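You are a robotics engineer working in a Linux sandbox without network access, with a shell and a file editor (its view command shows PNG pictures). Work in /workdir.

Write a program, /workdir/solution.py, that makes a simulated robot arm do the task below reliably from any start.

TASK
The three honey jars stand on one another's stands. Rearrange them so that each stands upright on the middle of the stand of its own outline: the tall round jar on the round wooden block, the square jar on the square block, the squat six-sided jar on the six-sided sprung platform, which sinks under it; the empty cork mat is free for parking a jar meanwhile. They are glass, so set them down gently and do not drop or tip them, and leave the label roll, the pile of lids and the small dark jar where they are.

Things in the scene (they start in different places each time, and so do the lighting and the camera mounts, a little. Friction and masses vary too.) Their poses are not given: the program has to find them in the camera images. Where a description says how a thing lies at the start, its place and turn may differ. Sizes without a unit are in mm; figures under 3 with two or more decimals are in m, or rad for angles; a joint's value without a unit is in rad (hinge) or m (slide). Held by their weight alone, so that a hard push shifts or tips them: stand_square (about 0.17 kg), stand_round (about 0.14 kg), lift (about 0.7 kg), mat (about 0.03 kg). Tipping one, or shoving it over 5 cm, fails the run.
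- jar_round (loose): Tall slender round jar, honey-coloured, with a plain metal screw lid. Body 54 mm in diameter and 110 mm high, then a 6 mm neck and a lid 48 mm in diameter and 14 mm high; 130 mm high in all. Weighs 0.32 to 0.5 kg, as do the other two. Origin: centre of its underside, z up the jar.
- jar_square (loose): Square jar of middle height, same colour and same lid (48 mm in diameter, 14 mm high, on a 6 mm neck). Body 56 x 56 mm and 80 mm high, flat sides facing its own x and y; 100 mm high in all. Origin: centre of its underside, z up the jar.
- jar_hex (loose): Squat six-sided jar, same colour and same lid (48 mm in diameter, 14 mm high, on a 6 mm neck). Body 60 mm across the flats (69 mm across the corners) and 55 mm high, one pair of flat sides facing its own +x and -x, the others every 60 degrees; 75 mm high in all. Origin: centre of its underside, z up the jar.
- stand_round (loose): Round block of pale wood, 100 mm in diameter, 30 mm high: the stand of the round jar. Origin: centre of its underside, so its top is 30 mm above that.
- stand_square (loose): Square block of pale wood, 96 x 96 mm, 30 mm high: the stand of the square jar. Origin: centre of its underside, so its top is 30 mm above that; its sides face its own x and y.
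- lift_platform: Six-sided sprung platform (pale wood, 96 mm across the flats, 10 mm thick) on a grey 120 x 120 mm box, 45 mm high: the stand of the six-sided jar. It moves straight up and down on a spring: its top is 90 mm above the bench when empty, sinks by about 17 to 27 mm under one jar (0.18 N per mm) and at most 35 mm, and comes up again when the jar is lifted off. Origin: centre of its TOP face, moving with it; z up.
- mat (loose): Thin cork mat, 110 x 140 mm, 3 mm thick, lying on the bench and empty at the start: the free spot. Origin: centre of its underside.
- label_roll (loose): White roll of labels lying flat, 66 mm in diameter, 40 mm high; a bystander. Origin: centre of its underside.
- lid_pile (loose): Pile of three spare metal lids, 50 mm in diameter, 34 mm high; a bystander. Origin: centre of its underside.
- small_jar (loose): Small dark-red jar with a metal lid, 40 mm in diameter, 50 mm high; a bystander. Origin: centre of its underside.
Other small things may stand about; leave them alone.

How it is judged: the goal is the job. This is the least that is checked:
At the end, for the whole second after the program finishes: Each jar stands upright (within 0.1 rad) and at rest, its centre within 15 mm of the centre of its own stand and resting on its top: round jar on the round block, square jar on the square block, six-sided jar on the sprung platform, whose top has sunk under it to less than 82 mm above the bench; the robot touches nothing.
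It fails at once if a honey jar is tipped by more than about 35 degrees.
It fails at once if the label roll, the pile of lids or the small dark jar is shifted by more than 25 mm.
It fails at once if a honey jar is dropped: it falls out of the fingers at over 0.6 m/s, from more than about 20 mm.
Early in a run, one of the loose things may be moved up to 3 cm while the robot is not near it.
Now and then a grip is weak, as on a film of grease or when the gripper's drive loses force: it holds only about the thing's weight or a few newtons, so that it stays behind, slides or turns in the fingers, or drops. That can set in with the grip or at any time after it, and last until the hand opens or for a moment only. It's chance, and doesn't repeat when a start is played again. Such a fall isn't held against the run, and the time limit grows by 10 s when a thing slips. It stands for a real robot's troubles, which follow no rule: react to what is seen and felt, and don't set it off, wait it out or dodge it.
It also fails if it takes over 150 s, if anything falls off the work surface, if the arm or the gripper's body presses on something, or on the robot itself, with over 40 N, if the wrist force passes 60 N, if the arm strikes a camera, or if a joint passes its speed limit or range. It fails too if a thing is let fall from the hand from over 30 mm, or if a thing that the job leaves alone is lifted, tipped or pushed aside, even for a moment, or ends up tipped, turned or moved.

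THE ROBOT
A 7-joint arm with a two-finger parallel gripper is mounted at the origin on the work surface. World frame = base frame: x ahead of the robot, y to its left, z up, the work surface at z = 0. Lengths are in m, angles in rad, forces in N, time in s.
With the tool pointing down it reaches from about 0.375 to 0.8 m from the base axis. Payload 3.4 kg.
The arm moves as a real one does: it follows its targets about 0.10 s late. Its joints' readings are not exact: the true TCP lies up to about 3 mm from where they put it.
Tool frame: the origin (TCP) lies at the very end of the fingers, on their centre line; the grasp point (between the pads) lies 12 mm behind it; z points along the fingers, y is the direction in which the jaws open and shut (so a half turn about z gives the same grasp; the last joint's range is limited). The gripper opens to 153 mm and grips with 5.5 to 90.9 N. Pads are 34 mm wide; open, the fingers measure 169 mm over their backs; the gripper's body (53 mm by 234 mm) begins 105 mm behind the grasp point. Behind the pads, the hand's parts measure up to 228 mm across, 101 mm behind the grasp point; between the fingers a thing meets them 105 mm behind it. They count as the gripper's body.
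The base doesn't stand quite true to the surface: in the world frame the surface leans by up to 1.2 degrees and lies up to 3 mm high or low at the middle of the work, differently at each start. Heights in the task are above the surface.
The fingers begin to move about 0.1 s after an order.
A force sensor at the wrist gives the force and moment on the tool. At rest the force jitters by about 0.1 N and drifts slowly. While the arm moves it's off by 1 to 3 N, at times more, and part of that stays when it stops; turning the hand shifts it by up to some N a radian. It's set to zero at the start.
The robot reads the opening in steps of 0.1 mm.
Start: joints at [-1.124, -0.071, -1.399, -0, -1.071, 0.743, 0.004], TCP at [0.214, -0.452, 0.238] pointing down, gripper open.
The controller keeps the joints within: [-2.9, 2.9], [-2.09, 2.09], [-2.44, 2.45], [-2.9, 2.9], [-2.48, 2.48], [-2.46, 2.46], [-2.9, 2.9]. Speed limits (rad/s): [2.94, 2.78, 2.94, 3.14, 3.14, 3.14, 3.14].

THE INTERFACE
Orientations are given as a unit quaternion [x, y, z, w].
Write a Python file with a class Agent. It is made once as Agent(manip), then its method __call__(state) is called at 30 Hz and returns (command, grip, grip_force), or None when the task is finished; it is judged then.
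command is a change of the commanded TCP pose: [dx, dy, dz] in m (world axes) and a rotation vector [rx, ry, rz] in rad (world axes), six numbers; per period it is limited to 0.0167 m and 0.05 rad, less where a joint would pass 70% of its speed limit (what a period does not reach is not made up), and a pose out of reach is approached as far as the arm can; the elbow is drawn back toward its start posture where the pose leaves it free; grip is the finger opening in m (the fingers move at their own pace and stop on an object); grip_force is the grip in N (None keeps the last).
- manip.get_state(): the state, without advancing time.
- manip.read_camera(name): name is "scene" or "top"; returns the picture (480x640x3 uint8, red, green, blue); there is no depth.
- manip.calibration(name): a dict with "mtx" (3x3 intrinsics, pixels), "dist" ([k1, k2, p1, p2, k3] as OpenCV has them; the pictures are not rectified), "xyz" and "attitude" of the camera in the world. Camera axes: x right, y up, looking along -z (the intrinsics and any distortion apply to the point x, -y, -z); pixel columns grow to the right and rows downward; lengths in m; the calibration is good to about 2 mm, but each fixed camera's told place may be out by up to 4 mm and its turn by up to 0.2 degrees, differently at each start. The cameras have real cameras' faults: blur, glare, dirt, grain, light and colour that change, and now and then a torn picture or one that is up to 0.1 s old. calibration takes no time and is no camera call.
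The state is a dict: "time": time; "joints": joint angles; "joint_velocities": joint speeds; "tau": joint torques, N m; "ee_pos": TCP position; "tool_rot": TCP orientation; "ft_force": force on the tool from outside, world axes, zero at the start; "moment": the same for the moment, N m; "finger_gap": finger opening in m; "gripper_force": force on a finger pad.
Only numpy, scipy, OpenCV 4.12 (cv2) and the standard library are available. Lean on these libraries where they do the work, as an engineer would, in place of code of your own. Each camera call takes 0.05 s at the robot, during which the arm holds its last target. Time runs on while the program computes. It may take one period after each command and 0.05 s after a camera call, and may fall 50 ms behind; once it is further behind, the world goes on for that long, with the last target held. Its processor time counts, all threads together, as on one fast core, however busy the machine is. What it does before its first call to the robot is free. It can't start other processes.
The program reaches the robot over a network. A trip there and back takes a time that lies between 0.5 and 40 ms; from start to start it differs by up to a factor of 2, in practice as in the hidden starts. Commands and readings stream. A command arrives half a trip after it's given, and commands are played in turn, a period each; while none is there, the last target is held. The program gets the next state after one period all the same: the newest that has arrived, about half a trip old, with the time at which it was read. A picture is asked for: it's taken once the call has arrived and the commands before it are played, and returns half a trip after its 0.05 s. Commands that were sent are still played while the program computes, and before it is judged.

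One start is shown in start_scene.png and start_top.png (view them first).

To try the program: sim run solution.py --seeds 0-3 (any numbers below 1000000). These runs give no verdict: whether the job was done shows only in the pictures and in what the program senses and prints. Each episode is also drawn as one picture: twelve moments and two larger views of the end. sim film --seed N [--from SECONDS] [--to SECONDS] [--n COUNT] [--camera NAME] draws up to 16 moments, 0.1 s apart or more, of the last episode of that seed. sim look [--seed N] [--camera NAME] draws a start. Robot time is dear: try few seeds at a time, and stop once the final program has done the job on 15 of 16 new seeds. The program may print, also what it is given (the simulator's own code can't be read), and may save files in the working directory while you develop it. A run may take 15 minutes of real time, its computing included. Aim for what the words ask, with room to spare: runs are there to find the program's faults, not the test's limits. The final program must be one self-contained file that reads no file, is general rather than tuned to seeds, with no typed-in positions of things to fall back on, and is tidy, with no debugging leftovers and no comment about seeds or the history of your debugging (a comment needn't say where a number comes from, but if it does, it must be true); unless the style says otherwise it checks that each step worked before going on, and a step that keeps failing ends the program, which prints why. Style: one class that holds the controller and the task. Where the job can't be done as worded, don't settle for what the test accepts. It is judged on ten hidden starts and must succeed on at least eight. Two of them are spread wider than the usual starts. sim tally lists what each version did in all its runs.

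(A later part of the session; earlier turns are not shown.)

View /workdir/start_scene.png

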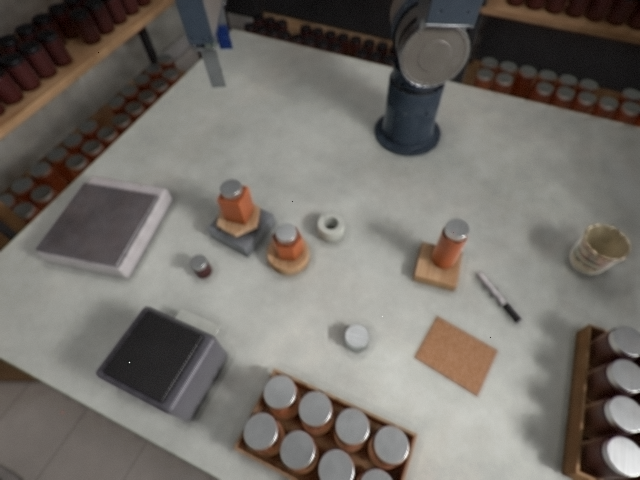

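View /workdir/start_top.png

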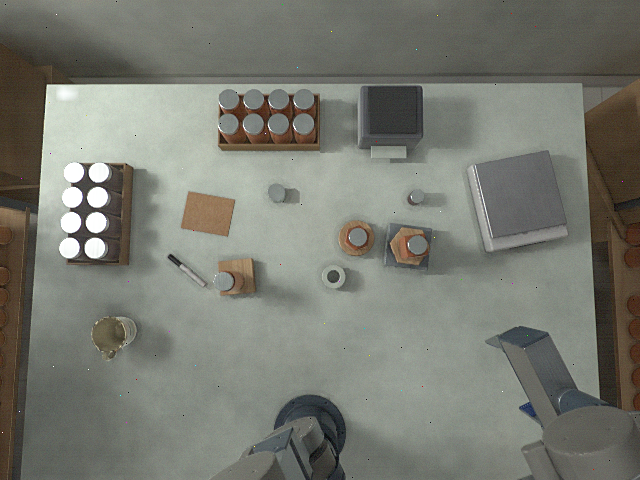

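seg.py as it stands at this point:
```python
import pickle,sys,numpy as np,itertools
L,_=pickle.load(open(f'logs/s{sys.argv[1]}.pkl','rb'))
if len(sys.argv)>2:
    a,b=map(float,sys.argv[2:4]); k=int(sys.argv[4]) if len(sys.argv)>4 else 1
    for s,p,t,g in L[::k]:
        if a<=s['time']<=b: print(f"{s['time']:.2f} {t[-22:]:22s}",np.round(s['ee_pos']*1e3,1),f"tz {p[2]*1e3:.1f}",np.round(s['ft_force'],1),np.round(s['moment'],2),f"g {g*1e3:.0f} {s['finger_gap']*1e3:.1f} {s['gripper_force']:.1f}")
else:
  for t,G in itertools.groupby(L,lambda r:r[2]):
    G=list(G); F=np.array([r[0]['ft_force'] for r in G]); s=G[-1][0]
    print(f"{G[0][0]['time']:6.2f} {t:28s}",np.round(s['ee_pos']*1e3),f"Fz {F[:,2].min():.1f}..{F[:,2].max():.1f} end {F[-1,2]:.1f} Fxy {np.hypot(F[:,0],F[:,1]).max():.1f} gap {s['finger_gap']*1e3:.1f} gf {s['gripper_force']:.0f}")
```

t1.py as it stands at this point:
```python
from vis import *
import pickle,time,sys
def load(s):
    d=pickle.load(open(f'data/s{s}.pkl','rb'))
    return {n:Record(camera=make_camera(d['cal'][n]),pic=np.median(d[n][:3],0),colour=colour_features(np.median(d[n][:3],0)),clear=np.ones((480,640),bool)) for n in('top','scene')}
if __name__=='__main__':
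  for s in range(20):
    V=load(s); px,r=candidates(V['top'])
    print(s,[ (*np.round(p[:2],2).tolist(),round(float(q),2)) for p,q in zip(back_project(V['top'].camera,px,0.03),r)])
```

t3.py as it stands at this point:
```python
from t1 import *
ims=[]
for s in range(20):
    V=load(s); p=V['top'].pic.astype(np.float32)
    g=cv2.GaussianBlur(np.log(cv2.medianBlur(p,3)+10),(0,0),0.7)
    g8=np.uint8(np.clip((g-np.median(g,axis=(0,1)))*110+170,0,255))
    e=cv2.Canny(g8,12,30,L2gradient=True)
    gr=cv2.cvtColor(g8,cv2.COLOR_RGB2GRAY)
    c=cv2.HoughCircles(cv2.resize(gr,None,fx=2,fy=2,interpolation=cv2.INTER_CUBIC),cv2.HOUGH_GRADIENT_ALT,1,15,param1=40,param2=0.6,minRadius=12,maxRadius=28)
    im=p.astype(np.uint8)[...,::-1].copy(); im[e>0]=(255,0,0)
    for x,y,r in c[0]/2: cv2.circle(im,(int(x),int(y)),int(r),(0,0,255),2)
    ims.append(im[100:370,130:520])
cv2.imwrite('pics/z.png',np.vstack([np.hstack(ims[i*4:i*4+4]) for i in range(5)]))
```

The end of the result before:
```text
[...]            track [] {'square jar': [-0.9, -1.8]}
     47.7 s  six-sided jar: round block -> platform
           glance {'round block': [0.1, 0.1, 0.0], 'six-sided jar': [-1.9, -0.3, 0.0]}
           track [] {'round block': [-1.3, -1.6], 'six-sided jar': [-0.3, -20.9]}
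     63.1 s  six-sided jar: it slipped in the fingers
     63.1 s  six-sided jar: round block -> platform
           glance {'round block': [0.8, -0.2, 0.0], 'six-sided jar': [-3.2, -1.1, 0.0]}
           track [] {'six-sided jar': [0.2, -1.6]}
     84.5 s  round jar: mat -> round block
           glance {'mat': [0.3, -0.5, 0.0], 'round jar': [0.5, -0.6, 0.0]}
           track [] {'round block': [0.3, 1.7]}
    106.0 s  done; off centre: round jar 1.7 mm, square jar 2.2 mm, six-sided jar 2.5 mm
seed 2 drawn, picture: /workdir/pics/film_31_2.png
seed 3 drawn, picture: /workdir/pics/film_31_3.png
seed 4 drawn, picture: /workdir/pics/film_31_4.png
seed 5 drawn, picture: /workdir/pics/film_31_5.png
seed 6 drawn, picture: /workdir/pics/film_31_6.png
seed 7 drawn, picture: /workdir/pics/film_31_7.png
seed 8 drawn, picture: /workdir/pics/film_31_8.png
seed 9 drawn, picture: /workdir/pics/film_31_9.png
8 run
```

```bash
cd /workdir; python3 seg.py 4 | awk '$1>46 && $1<61'; python3 seg.py 9 | awk '$1>47 && $1<64'; echo;  python3 seg.py 3 | grep -A2 'set_down  '; python3 seg.py 6 | awk '$1>44 && $1<66'
```

```text
 46.08 transfer/travel/follow       [570. 253. 238.] Fz -1.4..1.6 end -0.0 Fxy 2.5 gap 100.0 gf 0
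 49.28 transfer/travel/pause        [570. 253. 238.] Fz -0.2..0.5 end -0.2 Fxy 1.1 gap 100.0 gf 0
 49.58 transfer/glance/glance/pause [570. 253. 238.] Fz -0.3..0.1 end 0.1 Fxy 0.8 gap 100.0 gf 0
 49.92 transfer/take/follow         [569. 254.  59.] Fz -0.9..0.6 end -0.7 Fxy 1.4 gap 100.0 gf 0
 52.23 transfer/take/pause          [570. 254.  58.] Fz -0.7..0.6 end 0.5 Fxy 2.0 gap 60.0 gf 9
 54.69 transfer/set_down            [570. 254.  58.] Fz 0.7..0.7 end 0.7 Fxy 0.9 gap 60.0 gf 9
 54.80 transfer/set_down/pause      [570. 254.  58.] Fz 0.7..0.9 end 0.9 Fxy 1.1 gap 60.0 gf 9
 55.00 transfer/let_go/pause        [570. 254.  58.] Fz -0.0..1.1 end 0.1 Fxy 1.3 gap 94.7 gf 0
 55.37 travel/follow                [ 145. -478.  238.] Fz -2.0..1.5 end -0.2 Fxy 2.3 gap 100.0 gf 0
 59.80 travel/pause                 [ 145. -478.  238.] Fz -0.3..0.2 end 0.0 Fxy 0.6 gap 100.0 gf 0
 60.10 survey/pause                 [ 144. -479.  238.] Fz -0.2..-0.0 end -0.2 Fxy 0.3 gap 100.0 gf 0
 60.83 transfer/travel/follow       [570. 256. 238.] Fz -1.8..1.3 end 0.5 Fxy 2.4 gap 100.0 gf 0
 47.66 transfer/travel/follow       [654. 230. 238.] Fz -1.6..1.1 end -0.4 Fxy 2.7 gap 100.0 gf 0
 50.89 transfer/travel/pause        [655. 229. 238.] Fz -0.7..-0.1 end -0.1 Fxy 1.2 gap 100.0 gf 0
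 51.19 transfer/glance/glance/pause [655. 229. 238.] Fz -0.2..-0.0 end -0.0 Fxy 0.4 gap 100.0 gf 0
 51.49 transfer/take/follow         [654. 230.  58.] Fz -1.5..0.8 end -0.9 Fxy 1.0 gap 100.0 gf 0
 53.79 transfer/take/pause          [654. 230.  58.] Fz -0.7..0.4 end -0.1 Fxy 1.2 gap 59.9 gf 16
 56.26 transfer/carry/follow        [655. 231.  79.] Fz -2.6..0.0 end -1.2 Fxy 1.1 gap 59.6 gf 16
 57.08 transfer/set_down            [655. 231.  81.] Fz 2.3..2.3 end 2.3 Fxy 3.8 gap 57.8 gf 15
 57.12 transfer/set_down/pause      [655. 231.  85.] Fz -0.4..2.0 end 1.3 Fxy 1.8 gap 47.6 gf 16
 57.32 transfer/let_go/pause        [655. 231.  83.] Fz 1.1..25.4 end 11.1 Fxy 3.5 gap 96.5 gf 6
 57.75 travel/follow                [ 144. -478.  238.] Fz -2.3..11.8 end -0.3 Fxy 2.8 gap 100.0 gf 0
 62.08 travel/pause                 [ 145. -478.  238.] Fz -0.5..-0.0 end -0.4 Fxy 1.1 gap 100.0 gf 0
 62.38 survey/pause                 [ 144. -479.  238.] Fz -0.4..-0.3 end -0.3 Fxy 0.4 gap 100.0 gf 0
 63.07 transfer/travel/follow       [654. 210. 238.] Fz -1.4..1.7 end -0.0 Fxy 2.8 gap 100.0 gf 0

 16.25 transfer/set_down            [ 363. -223.   75.] Fz -5.2..23.5 end 23.5 Fxy 1.0 gap 53.5 gf 40
 19.15 transfer/set_down/pause      [ 363. -223.   75.] Fz 5.9..20.2 end 6.1 Fxy 3.3 gap 53.5 gf 40
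 19.35 transfer/let_go/pause        [ 363. -223.   75.] Fz -0.4..5.9 end 0.2 Fxy 2.6 gap 89.4 gf 0
--
 35.12 transfer/set_down            [514. -56.  76.] Fz -4.4..12.8 end 12.8 Fxy 2.5 gap 57.9 gf 38
 37.36 transfer/set_down/pause      [514. -56.  76.] Fz 4.9..12.5 end 5.0 Fxy 3.5 gap 57.9 gf 38
 37.56 transfer/let_go/pause        [514. -56.  76.] Fz -0.2..5.1 end -0.0 Fxy 2.2 gap 92.3 gf 0
--
 56.51 transfer/set_down            [448. 100.  94.] Fz -5.0..-0.1 end -0.3 Fxy 1.3 gap 59.9 gf 40
 59.14 transfer/set_down/pause      [447. 100.  93.] Fz -1.4..-0.2 end -0.6 Fxy 1.3 gap 59.9 gf 40
 59.34 transfer/let_go/pause        [447. 100.  94.] Fz -0.6..0.2 end 0.2 Fxy 0.6 gap 95.5 gf 0
--
 79.97 transfer/set_down            [681. 202. 110.] Fz -5.2..4.3 end 4.3 Fxy 1.4 gap 53.5 gf 40
 81.93 transfer/set_down/pause      [681. 202. 110.] Fz 2.1..5.0 end 2.1 Fxy 2.1 gap 53.5 gf 40
 82.13 transfer/let_go/pause        [681. 202. 110.] Fz -0.0..2.5 end 0.1 Fxy 1.6 gap 89.4 gf 0
 44.24 transfer/travel/follow       [591. 385. 238.] Fz -1.7..1.6 end -0.1 Fxy 2.7 gap 100.0 gf 0
 47.84 transfer/travel/pause        [592. 384. 238.] Fz -0.2..0.2 end -0.2 Fxy 1.5 gap 100.0 gf 0
 48.14 transfer/glance/glance/pause [592. 385. 238.] Fz -0.1..0.3 end -0.0 Fxy 0.9 gap 100.0 gf 0
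 48.46 transfer/take/follow         [591. 385.  58.] Fz -0.6..0.6 end -0.4 Fxy 1.4 gap 100.0 gf 0
 50.76 transfer/take/pause          [591. 385.  58.] Fz -0.3..0.3 end 0.3 Fxy 1.0 gap 66.7 gf 1
 52.46 transfer/take/follow         [591. 385.  58.] Fz -0.0..0.4 end 0.1 Fxy 2.0 gap 65.3 gf 0
 52.73 transfer/take/pause          [591. 382.  58.] Fz -3.7..1.4 end -3.7 Fxy 2.8 gap 59.9 gf 40
 53.56 transfer/carry/follow        [592. 383.  96.] Fz -5.7..-4.0 end -4.5 Fxy 1.1 gap 59.9 gf 40
 54.90 transfer/carry/pause         [591. 383.  96.] Fz -5.0..-4.2 end -4.9 Fxy 0.9 gap 59.9 gf 40
 55.30 transfer/carry/follow        [ 670. -168.  148.] Fz -6.1..-3.0 end -4.7 Fxy 2.0 gap 59.9 gf 40
 60.30 transfer/carry/pause         [ 670. -168.  148.] Fz -5.0..-4.6 end -4.7 Fxy 0.9 gap 59.9 gf 40
 60.60 transfer/set_down            [ 670. -168.   92.] Fz -4.9..-0.1 end -0.1 Fxy 1.7 gap 59.9 gf 40
 63.30 transfer/set_down/pause      [ 670. -168.   90.] Fz -1.0..0.1 end -0.2 Fxy 1.8 gap 59.9 gf 40
 63.50 transfer/let_go/pause        [ 670. -168.   92.] Fz -0.4..0.2 end 0.2 Fxy 1.3 gap 94.7 gf 0
 63.87 travel/follow                [ 145. -478.  238.] Fz -1.6..1.3 end 0.3 Fxy 1.7 gap 100.0 gf 0
```

```bash
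cd /workdir; python3 seg.py 9 55.3 58.1;  sim film --seed 9 --from 56.3 --to 58.5 --n 12
```

```text
55.33 transfer/take/pause    [654.4 230.4  57.5] tz 56.9 [-0.3  0.2 -0.2] [ 0.01 -0.02 -0.02] g 65 70.3 0.0
55.36 transfer/take/pause    [654.4 230.4  57.5] tz 56.9 [-0.4  0.3 -0.2] [ 0.01 -0.    0.01] g 64 69.4 0.0
55.39 transfer/take/pause    [654.4 230.4  57.5] tz 56.9 [-0.5 -0.  -0.1] [0.   0.   0.01] g 63 68.3 0.0
55.42 transfer/take/pause    [654.4 230.4  57.5] tz 56.9 [-0.3  0.3 -0.1] [-0.01 -0.   -0.01] g 62 67.4 0.0
55.46 transfer/take/pause    [654.4 230.4  57.5] tz 56.9 [-0.3  0.  -0.1] [ 0.01 -0.01  0.01] g 61 66.5 0.0
55.49 transfer/take/pause    [654.3 230.4  57.5] tz 56.9 [-0.5 -0.1  0. ] [-0.12  0.01  0.01] g 60 65.4 0.3
55.52 transfer/take/pause    [654.2 230.4  57.5] tz 56.9 [-0.5 -0.3  0.1] [-0.13  0.04  0.  ] g 59 64.5 0.3
55.56 transfer/take/pause    [654.2 230.4  57.5] tz 56.9 [-0.4 -0.4  0.2] [-0.14  0.04  0.01] g 57 63.4 0.3
55.59 transfer/take/pause    [654.2 230.3  57.5] tz 56.9 [-0.5 -0.3  0. ] [-0.13  0.03 -0.  ] g 55 62.4 0.3
55.62 transfer/take/pause    [654.2 230.4  57.5] tz 56.9 [-0.6 -0.1  0.3] [-0.12  0.03  0.  ] g 53 61.4 0.3
55.66 transfer/take/pause    [654.2 230.4  57.5] tz 56.9 [-0.4 -0.  -0. ] [-0.11  0.04 -0.  ] g 51 60.4 0.3
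55.69 transfer/take/pause    [654.2 230.4  57.5] tz 56.9 [-0.7  0.3 -0.3] [-0.1   0.13 -0.01] g 49 59.9 39.8
55.73 transfer/take/pause    [654.2 230.4  57.5] tz 56.9 [-0.6  0.  -0. ] [-0.16  0.09 -0.03] g 47 59.9 39.8
55.76 transfer/take/pause    [654.2 230.4  57.5] tz 56.9 [-0.7 -0.   0. ] [-0.18  0.11 -0.01] g 45 59.9 39.8
55.79 transfer/take/pause    [654.2 230.4  57.5] tz 56.9 [-0.8  0.2  0.1] [-0.17  0.11 -0.02] g 43 59.9 39.8
55.83 transfer/take/pause    [654.2 230.4  57.5] tz 56.9 [-0.9  0.   0.3] [-0.17  0.14 -0.01] g 41 59.9 39.8
55.86 transfer/take/pause    [654.3 230.4  57.5] tz 56.9 [-0.8 -0.8  0.3] [-0.41  0.11 -0.02] g 39 59.9 22.1
55.89 transfer/take/pause    [654.3 230.4  57.5] tz 56.9 [-0.5 -0.8  0.2] [-0.35  0.08  0.01] g 37 59.9 17.4
55.92 transfer/take/pause    [654.3 230.4  57.5] tz 56.9 [-0.4 -0.6  0.2] [-0.34  0.08  0.01] g 35 59.9 16.4
55.96 transfer/take/pause    [654.3 230.4  57.5] tz 56.9 [-0.7 -0.5  0.1] [-0.36  0.08 -0.  ] g 35 59.9 16.2
55.99 transfer/take/pause    [654.3 230.4  57.5] tz 56.9 [-0.7 -0.9  0.2] [-0.36  0.08 -0.  ] g 35 59.9 16.2
56.02 transfer/take/pause    [654.3 230.4  57.5] tz 56.9 [-0.7 -0.8  0.2] [-0.37  0.08 -0.  ] g 35 59.9 16.2
56.06 transfer/take/pause    [654.3 230.4  57.5] tz 56.9 [-0.6 -0.8  0. ] [-0.36  0.09 -0.01] g 35 59.9 16.1
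56.09 transfer/take/pause    [654.3 230.4  57.5] tz 56.9 [-0.6 -0.8  0.3] [-0.38  0.09 -0.01] g 35 59.9 16.1
56.12 transfer/take/pause    [654.3 230.4  57.5] tz 56.9 [-0.5 -0.9  0.4] [-0.38  0.1  -0.01] g 35 59.9 16.1
56.16 transfer/take/pause    [654.3 230.4  57.5] tz 56.9 [-0.6 -0.5  0.3] [-0.38  0.11 -0.01] g 35 59.9 16.1
56.19 transfer/take/pause    [654.3 230.4  57.5] tz 56.9 [-0.6 -0.7  0.2] [-0.4   0.1  -0.01] g 35 59.9 16.1
56.23 transfer/take/pause    [654.3 230.4  57.5] tz 56.9 [-0.7 -0.7 -0.1] [-0.39  0.12 -0.  ] g 35 59.9 16.1
56.26 transfer/carry/follow  [654.3 230.4  57.5] tz 56.9 [-0.7 -0.8  0. ] [-0.37  0.12 -0.01] g 35 59.9 16.1
56.38 transfer/carry/follow  [654.3 230.4  57.5] tz 56.9 [-0.8 -0.7 -0.1] [-0.41  0.13 -0.01] g 35 59.9 16.1
56.42 transfer/carry/follow  [654.3 230.4  57.5] tz 57.1 [-0.8 -0.4 -0.1] [-0.35  0.14 -0.01] g 35 59.9 16.1
56.45 transfer/carry/follow  [654.3 230.4  57.5] tz 57.3 [-0.8 -0.7 -0.1] [-0.35  0.15 -0.01] g 35 59.9 16.1
56.48 transfer/carry/follow  [654.3 230.4  57.5] tz 57.7 [-0.8 -0.8 -0.5] [-0.35  0.12 -0.  ] g 35 59.9 16.1
56.52 transfer/carry/follow  [654.3 230.4  57.5] tz 58.4 [-0.3 -0.6 -1.2] [-0.3   0.04 -0.  ] g 35 59.9 16.1
56.55 transfer/carry/follow  [654.3 230.4  57.5] tz 59.2 [-0.3 -0.5 -1.3] [-0.28  0.02 -0.  ] g 35 59.9 16.1
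56.58 transfer/carry/follow  [654.3 230.4  57.6] tz 60.4 [-0.4 -0.6 -1.9] [-0.25  0.02 -0.  ] g 35 59.9 16.1
56.62 transfer/carry/follow  [654.3 230.4  57.8] tz 61.7 [-0.5 -0.6 -1.9] [-0.28  0.01 -0.  ] g 35 59.9 16.1
56.65 transfer/carry/follow  [654.4 230.4  58. ] tz 63.3 [-0.5 -0.4 -2. ] [-0.25  0.    0.01] g 35 59.9 16.1
56.68 transfer/carry/follow  [654.3 230.4  58.5] tz 65.1 [ 0.  -0.  -2.5] [-0.15 -0.04  0.01] g 35 59.9 16.1
56.72 transfer/carry/follow  [654.2 230.4  59.2] tz 66.9 [-0.1  0.5 -2.3] [ 0.07 -0.02  0.01] g 35 59.9 16.1
56.75 transfer/carry/follow  [654.1 230.4  60.4] tz 68.9 [-0.1  1.  -2.2] [ 0.1  -0.   -0.01] g 35 59.9 16.1
56.78 transfer/carry/follow  [654.1 230.3  61.9] tz 70.9 [-0.3  0.7 -2. ] [ 0.09 -0.02  0.  ] g 35 59.9 16.1
56.82 transfer/carry/follow  [654.1 230.3  63.7] tz 72.9 [-0.8  0.8 -2.1] [ 0.09 -0.   -0.01] g 35 59.9 16.1
56.85 transfer/carry/follow  [654.2 230.4  65.8] tz 74.9 [-0.2  0.6 -2.6] [ 0.06 -0.   -0.  ] g 35 59.9 16.1
56.88 transfer/carry/follow  [654.3 230.4  68. ] tz 76.9 [-0.4  0.3 -2.2] [ 0.06  0.   -0.01] g 35 59.9 16.1
56.92 transfer/carry/follow  [654.5 230.5  70.4] tz 78.9 [ 0.1  1.1 -1.9] [0.11 0.03 0.01] g 35 59.9 16.1
56.95 transfer/carry/follow  [654.7 230.6  72.8] tz 80.9 [-0.6  0.5 -1.6] [-0.   -0.01  0.01] g 35 59.9 16.1
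56.98 transfer/carry/follow  [654.8 230.6  75.1] tz 82.9 [ 0.  -0.8 -1.4] [-0.18 -0.02 -0.01] g 35 59.9 16.1
57.02 transfer/carry/follow  [654.8 230.6  77.3] tz 84.8 [-0.5 -0.6 -1.5] [-0.13  0.    0.01] g 35 59.8 16.1
57.05 transfer/carry/follow  [654.8 230.6  79.4] tz 86.7 [-0.4 -0.4 -1.2] [-0.16  0.01  0.  ] g 35 59.6 16.1
57.08 transfer/set_down      [654.8 230.6  81.4] tz 80.8 [-1.3  3.6  2.3] [ 0.65  0.1  -0.03] g 35 57.8 14.8
57.12 ransfer/set_down/pause [655.1 230.7  83.7] tz 80.8 [ 0.6 -1.7 -0.4] [-0.84 -0.09 -0.  ] g 35 47.6 19.8
57.15 ransfer/set_down/pause [655.3 230.8  85.7] tz 80.8 [-0.9  0.2  0.4] [ 0.1   0.07 -0.02] g 35 47.6 15.8
57.18 ransfer/set_down/pause [655.8 231.   86.7] tz 80.8 [-0.  -0.3 -0.4] [-0.11  0.04  0.  ] g 35 47.6 16.1
57.22 ransfer/set_down/pause [655.9 231.1  86.5] tz 80.8 [ 0.  -0.4  2. ] [-0.22 -0.01 -0.  ] g 35 47.6 16.1
57.25 ransfer/set_down/pause [655.7 231.1  85.8] tz 80.8 [-0.   1.   1.6] [ 0.16 -0.04 -0.  ] g 35 47.6 16.1
57.28 ransfer/set_down/pause [655.4 231.   84.7] tz 80.8 [-0.4  1.8  1.3] [ 0.29 -0.05 -0.01] g 35 47.6 16.1
57.32 transfer/let_go/pause  [654.9 230.8  83.6] tz 80.8 [-0.4  1.4  1.1] [ 0.29 -0.06  0.  ] g 100 47.6 16.1
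57.35 transfer/let_go/pause  [654.4 230.6  82.7] tz 80.8 [-0.9 -0.8 17. ] [-0.66  0.06  0.03] g 100 47.6 24.7
57.38 transfer/let_go/pause  [654.5 230.6  82.6] tz 80.8 [-1.9 -1.5 25.4] [-1.09  0.59 -0.03] g 100 47.7 22.7
57.42 transfer/let_go/pause  [654.6 230.7  82.7] tz 80.8 [-1.  -0.8 16.3] [-0.73  0.34 -0.02] g 100 47.7 16.1
57.45 transfer/let_go/pause  [654.7 230.7  82.8] tz 80.8 [-0.2  2.7 10.4] [ 0.28  0.18 -0.05] g 100 48.6 5.1
57.48 transfer/let_go/pause  [654.7 231.   82.8] tz 80.8 [-0.2  3.2  9.7] [ 0.37  0.08 -0.01] g 100 52.5 4.7
57.52 transfer/let_go/pause  [654.8 231.1  82.8] tz 80.8 [-0.2  3.5  8.8] [ 0.43  0.05 -0.03] g 100 58.3 4.5
57.55 transfer/let_go/pause  [654.8 231.1  82.8] tz 80.8 [-0.1  2.4  7. ] [ 0.3   0.07 -0.01] g 100 64.9 3.6
57.58 transfer/let_go/pause  [654.8 231.1  82.7] tz 80.8 [-0.4  2.2  6.8] [0.15 0.11 0.  ] g 100 71.8 3.5
57.62 transfer/let_go/pause  [654.8 231.1  82.8] tz 80.8 [-0.1  2.4  8.4] [ 0.06  0.07 -0.  ] g 100 78.9 4.1
57.65 transfer/let_go/pause  [654.8 231.1  82.8] tz 80.8 [-0.1  2.3  8.9] [0.03 0.   0.01] g 100 86.3 4.7
57.68 transfer/let_go/pause  [654.8 231.1  82.8] tz 80.8 [-0.8  1.5  9.3] [-0.1   0.15 -0.  ] g 100 92.9 4.9
57.72 transfer/let_go/pause  [654.8 231.1  82.8] tz 80.8 [-0.5  1.9 11.1] [-0.13  0.06 -0.  ] g 100 96.5 5.5
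57.75 travel/follow          [654.8 231.1  82.8] tz 80.9 [-0.1  2.7 11.3] [ 0.14  0.03 -0.03] g 100 98.2 6.3
57.78 travel/follow          [654.8 231.1  82.8] tz 81.4 [-0.6  2.1 11.5] [-0.08  0.09 -0.  ] g 100 99.2 6.0
57.82 travel/follow          [654.8 231.1  82.8] tz 82.5 [-0.3  2.5 11.8] [-0.06  0.09 -0.  ] g 100 99.6 6.1
57.85 travel/follow          [654.8 231.1  82.8] tz 84.6 [-0.3  2.2 11.5] [-0.04  0.07  0.  ] g 100 99.8 6.1
57.88 travel/follow          [654.8 231.1  82.8] tz 87.9 [-0.5  2.6 10.8] [ 0.03  0.08 -0.01] g 100 99.8 5.8
57.92 travel/follow          [654.9 231.1  82.9] tz 92.3 [-0.3  2.3  6.7] [ 0.19  0.07 -0.02] g 100 100.0 3.8
57.95 travel/follow          [654.7 231.1  83.1] tz 97.7 [0.4 1.6 1.2] [ 0.22 -0.12  0.02] g 100 100.0 0.7
57.98 travel/follow          [653.9 230.7  83.8] tz 103.8 [ 0.4  0.4 -0.9] [-0.01 -0.05  0.01] g 100 100.0 0.0
58.02 travel/follow          [652.6 230.3  85.2] tz 110.3 [-0.6  0.2 -1.5] [ 0. -0. -0.] g 100 100.0 0.0
58.05 travel/follow          [651.5 229.9  88. ] tz 116.8 [-1.5  0.2 -2.3] [-0.01  0.03  0.  ] g 100 100.0 0.0
58.08 travel/follow          [651.  229.7  92.1] tz 123.4 [-1.  -0.5 -2.3] [-0.01  0.03 -0.  ] g 100 100.0 0.0
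picture: /workdir/pics/part_0_9.png
```

View /workdir/pics/part_0_9.png

```bash
cd /workdir; cat > cmp.py <<'E'
import pickle,cv2,numpy as np,sys
ims=[]
for s in map(int,sys.argv[1:]):
    _,K=pickle.load(open(f'logs/s{s}.pkl','rb'))
    T=[k for k in K if k[1]=='top']
    g=lambda p:(lambda x:np.clip(x*140/np.median(x[150:350,200:450]),0,255))(p.mean(2))
    try: a=np.median(pickle.load(open(f'data/s{s}.pkl','rb'))['top'][:3],0)
    except: a=T[0][2]
    a,b=g(a),g(T[-1][2])
    im=np.dstack([a,a,b]).astype(np.uint8)[90:370,120:520].copy(); cv2.putText(im,str(s),(5,25),0,0.8,(0,0,255),2); ims.append(im)
while len(ims)%4: ims.append(ims[0]*0)
cv2.imwrite('pics/z.png',np.vstack([np.hstack(ims[i:i+4]) for i in range(0,len(ims),4)]))
E
python3 cmp.py 0 1 2 3 4 5 6 7 8 9
```

View /workdir/pics/z.png

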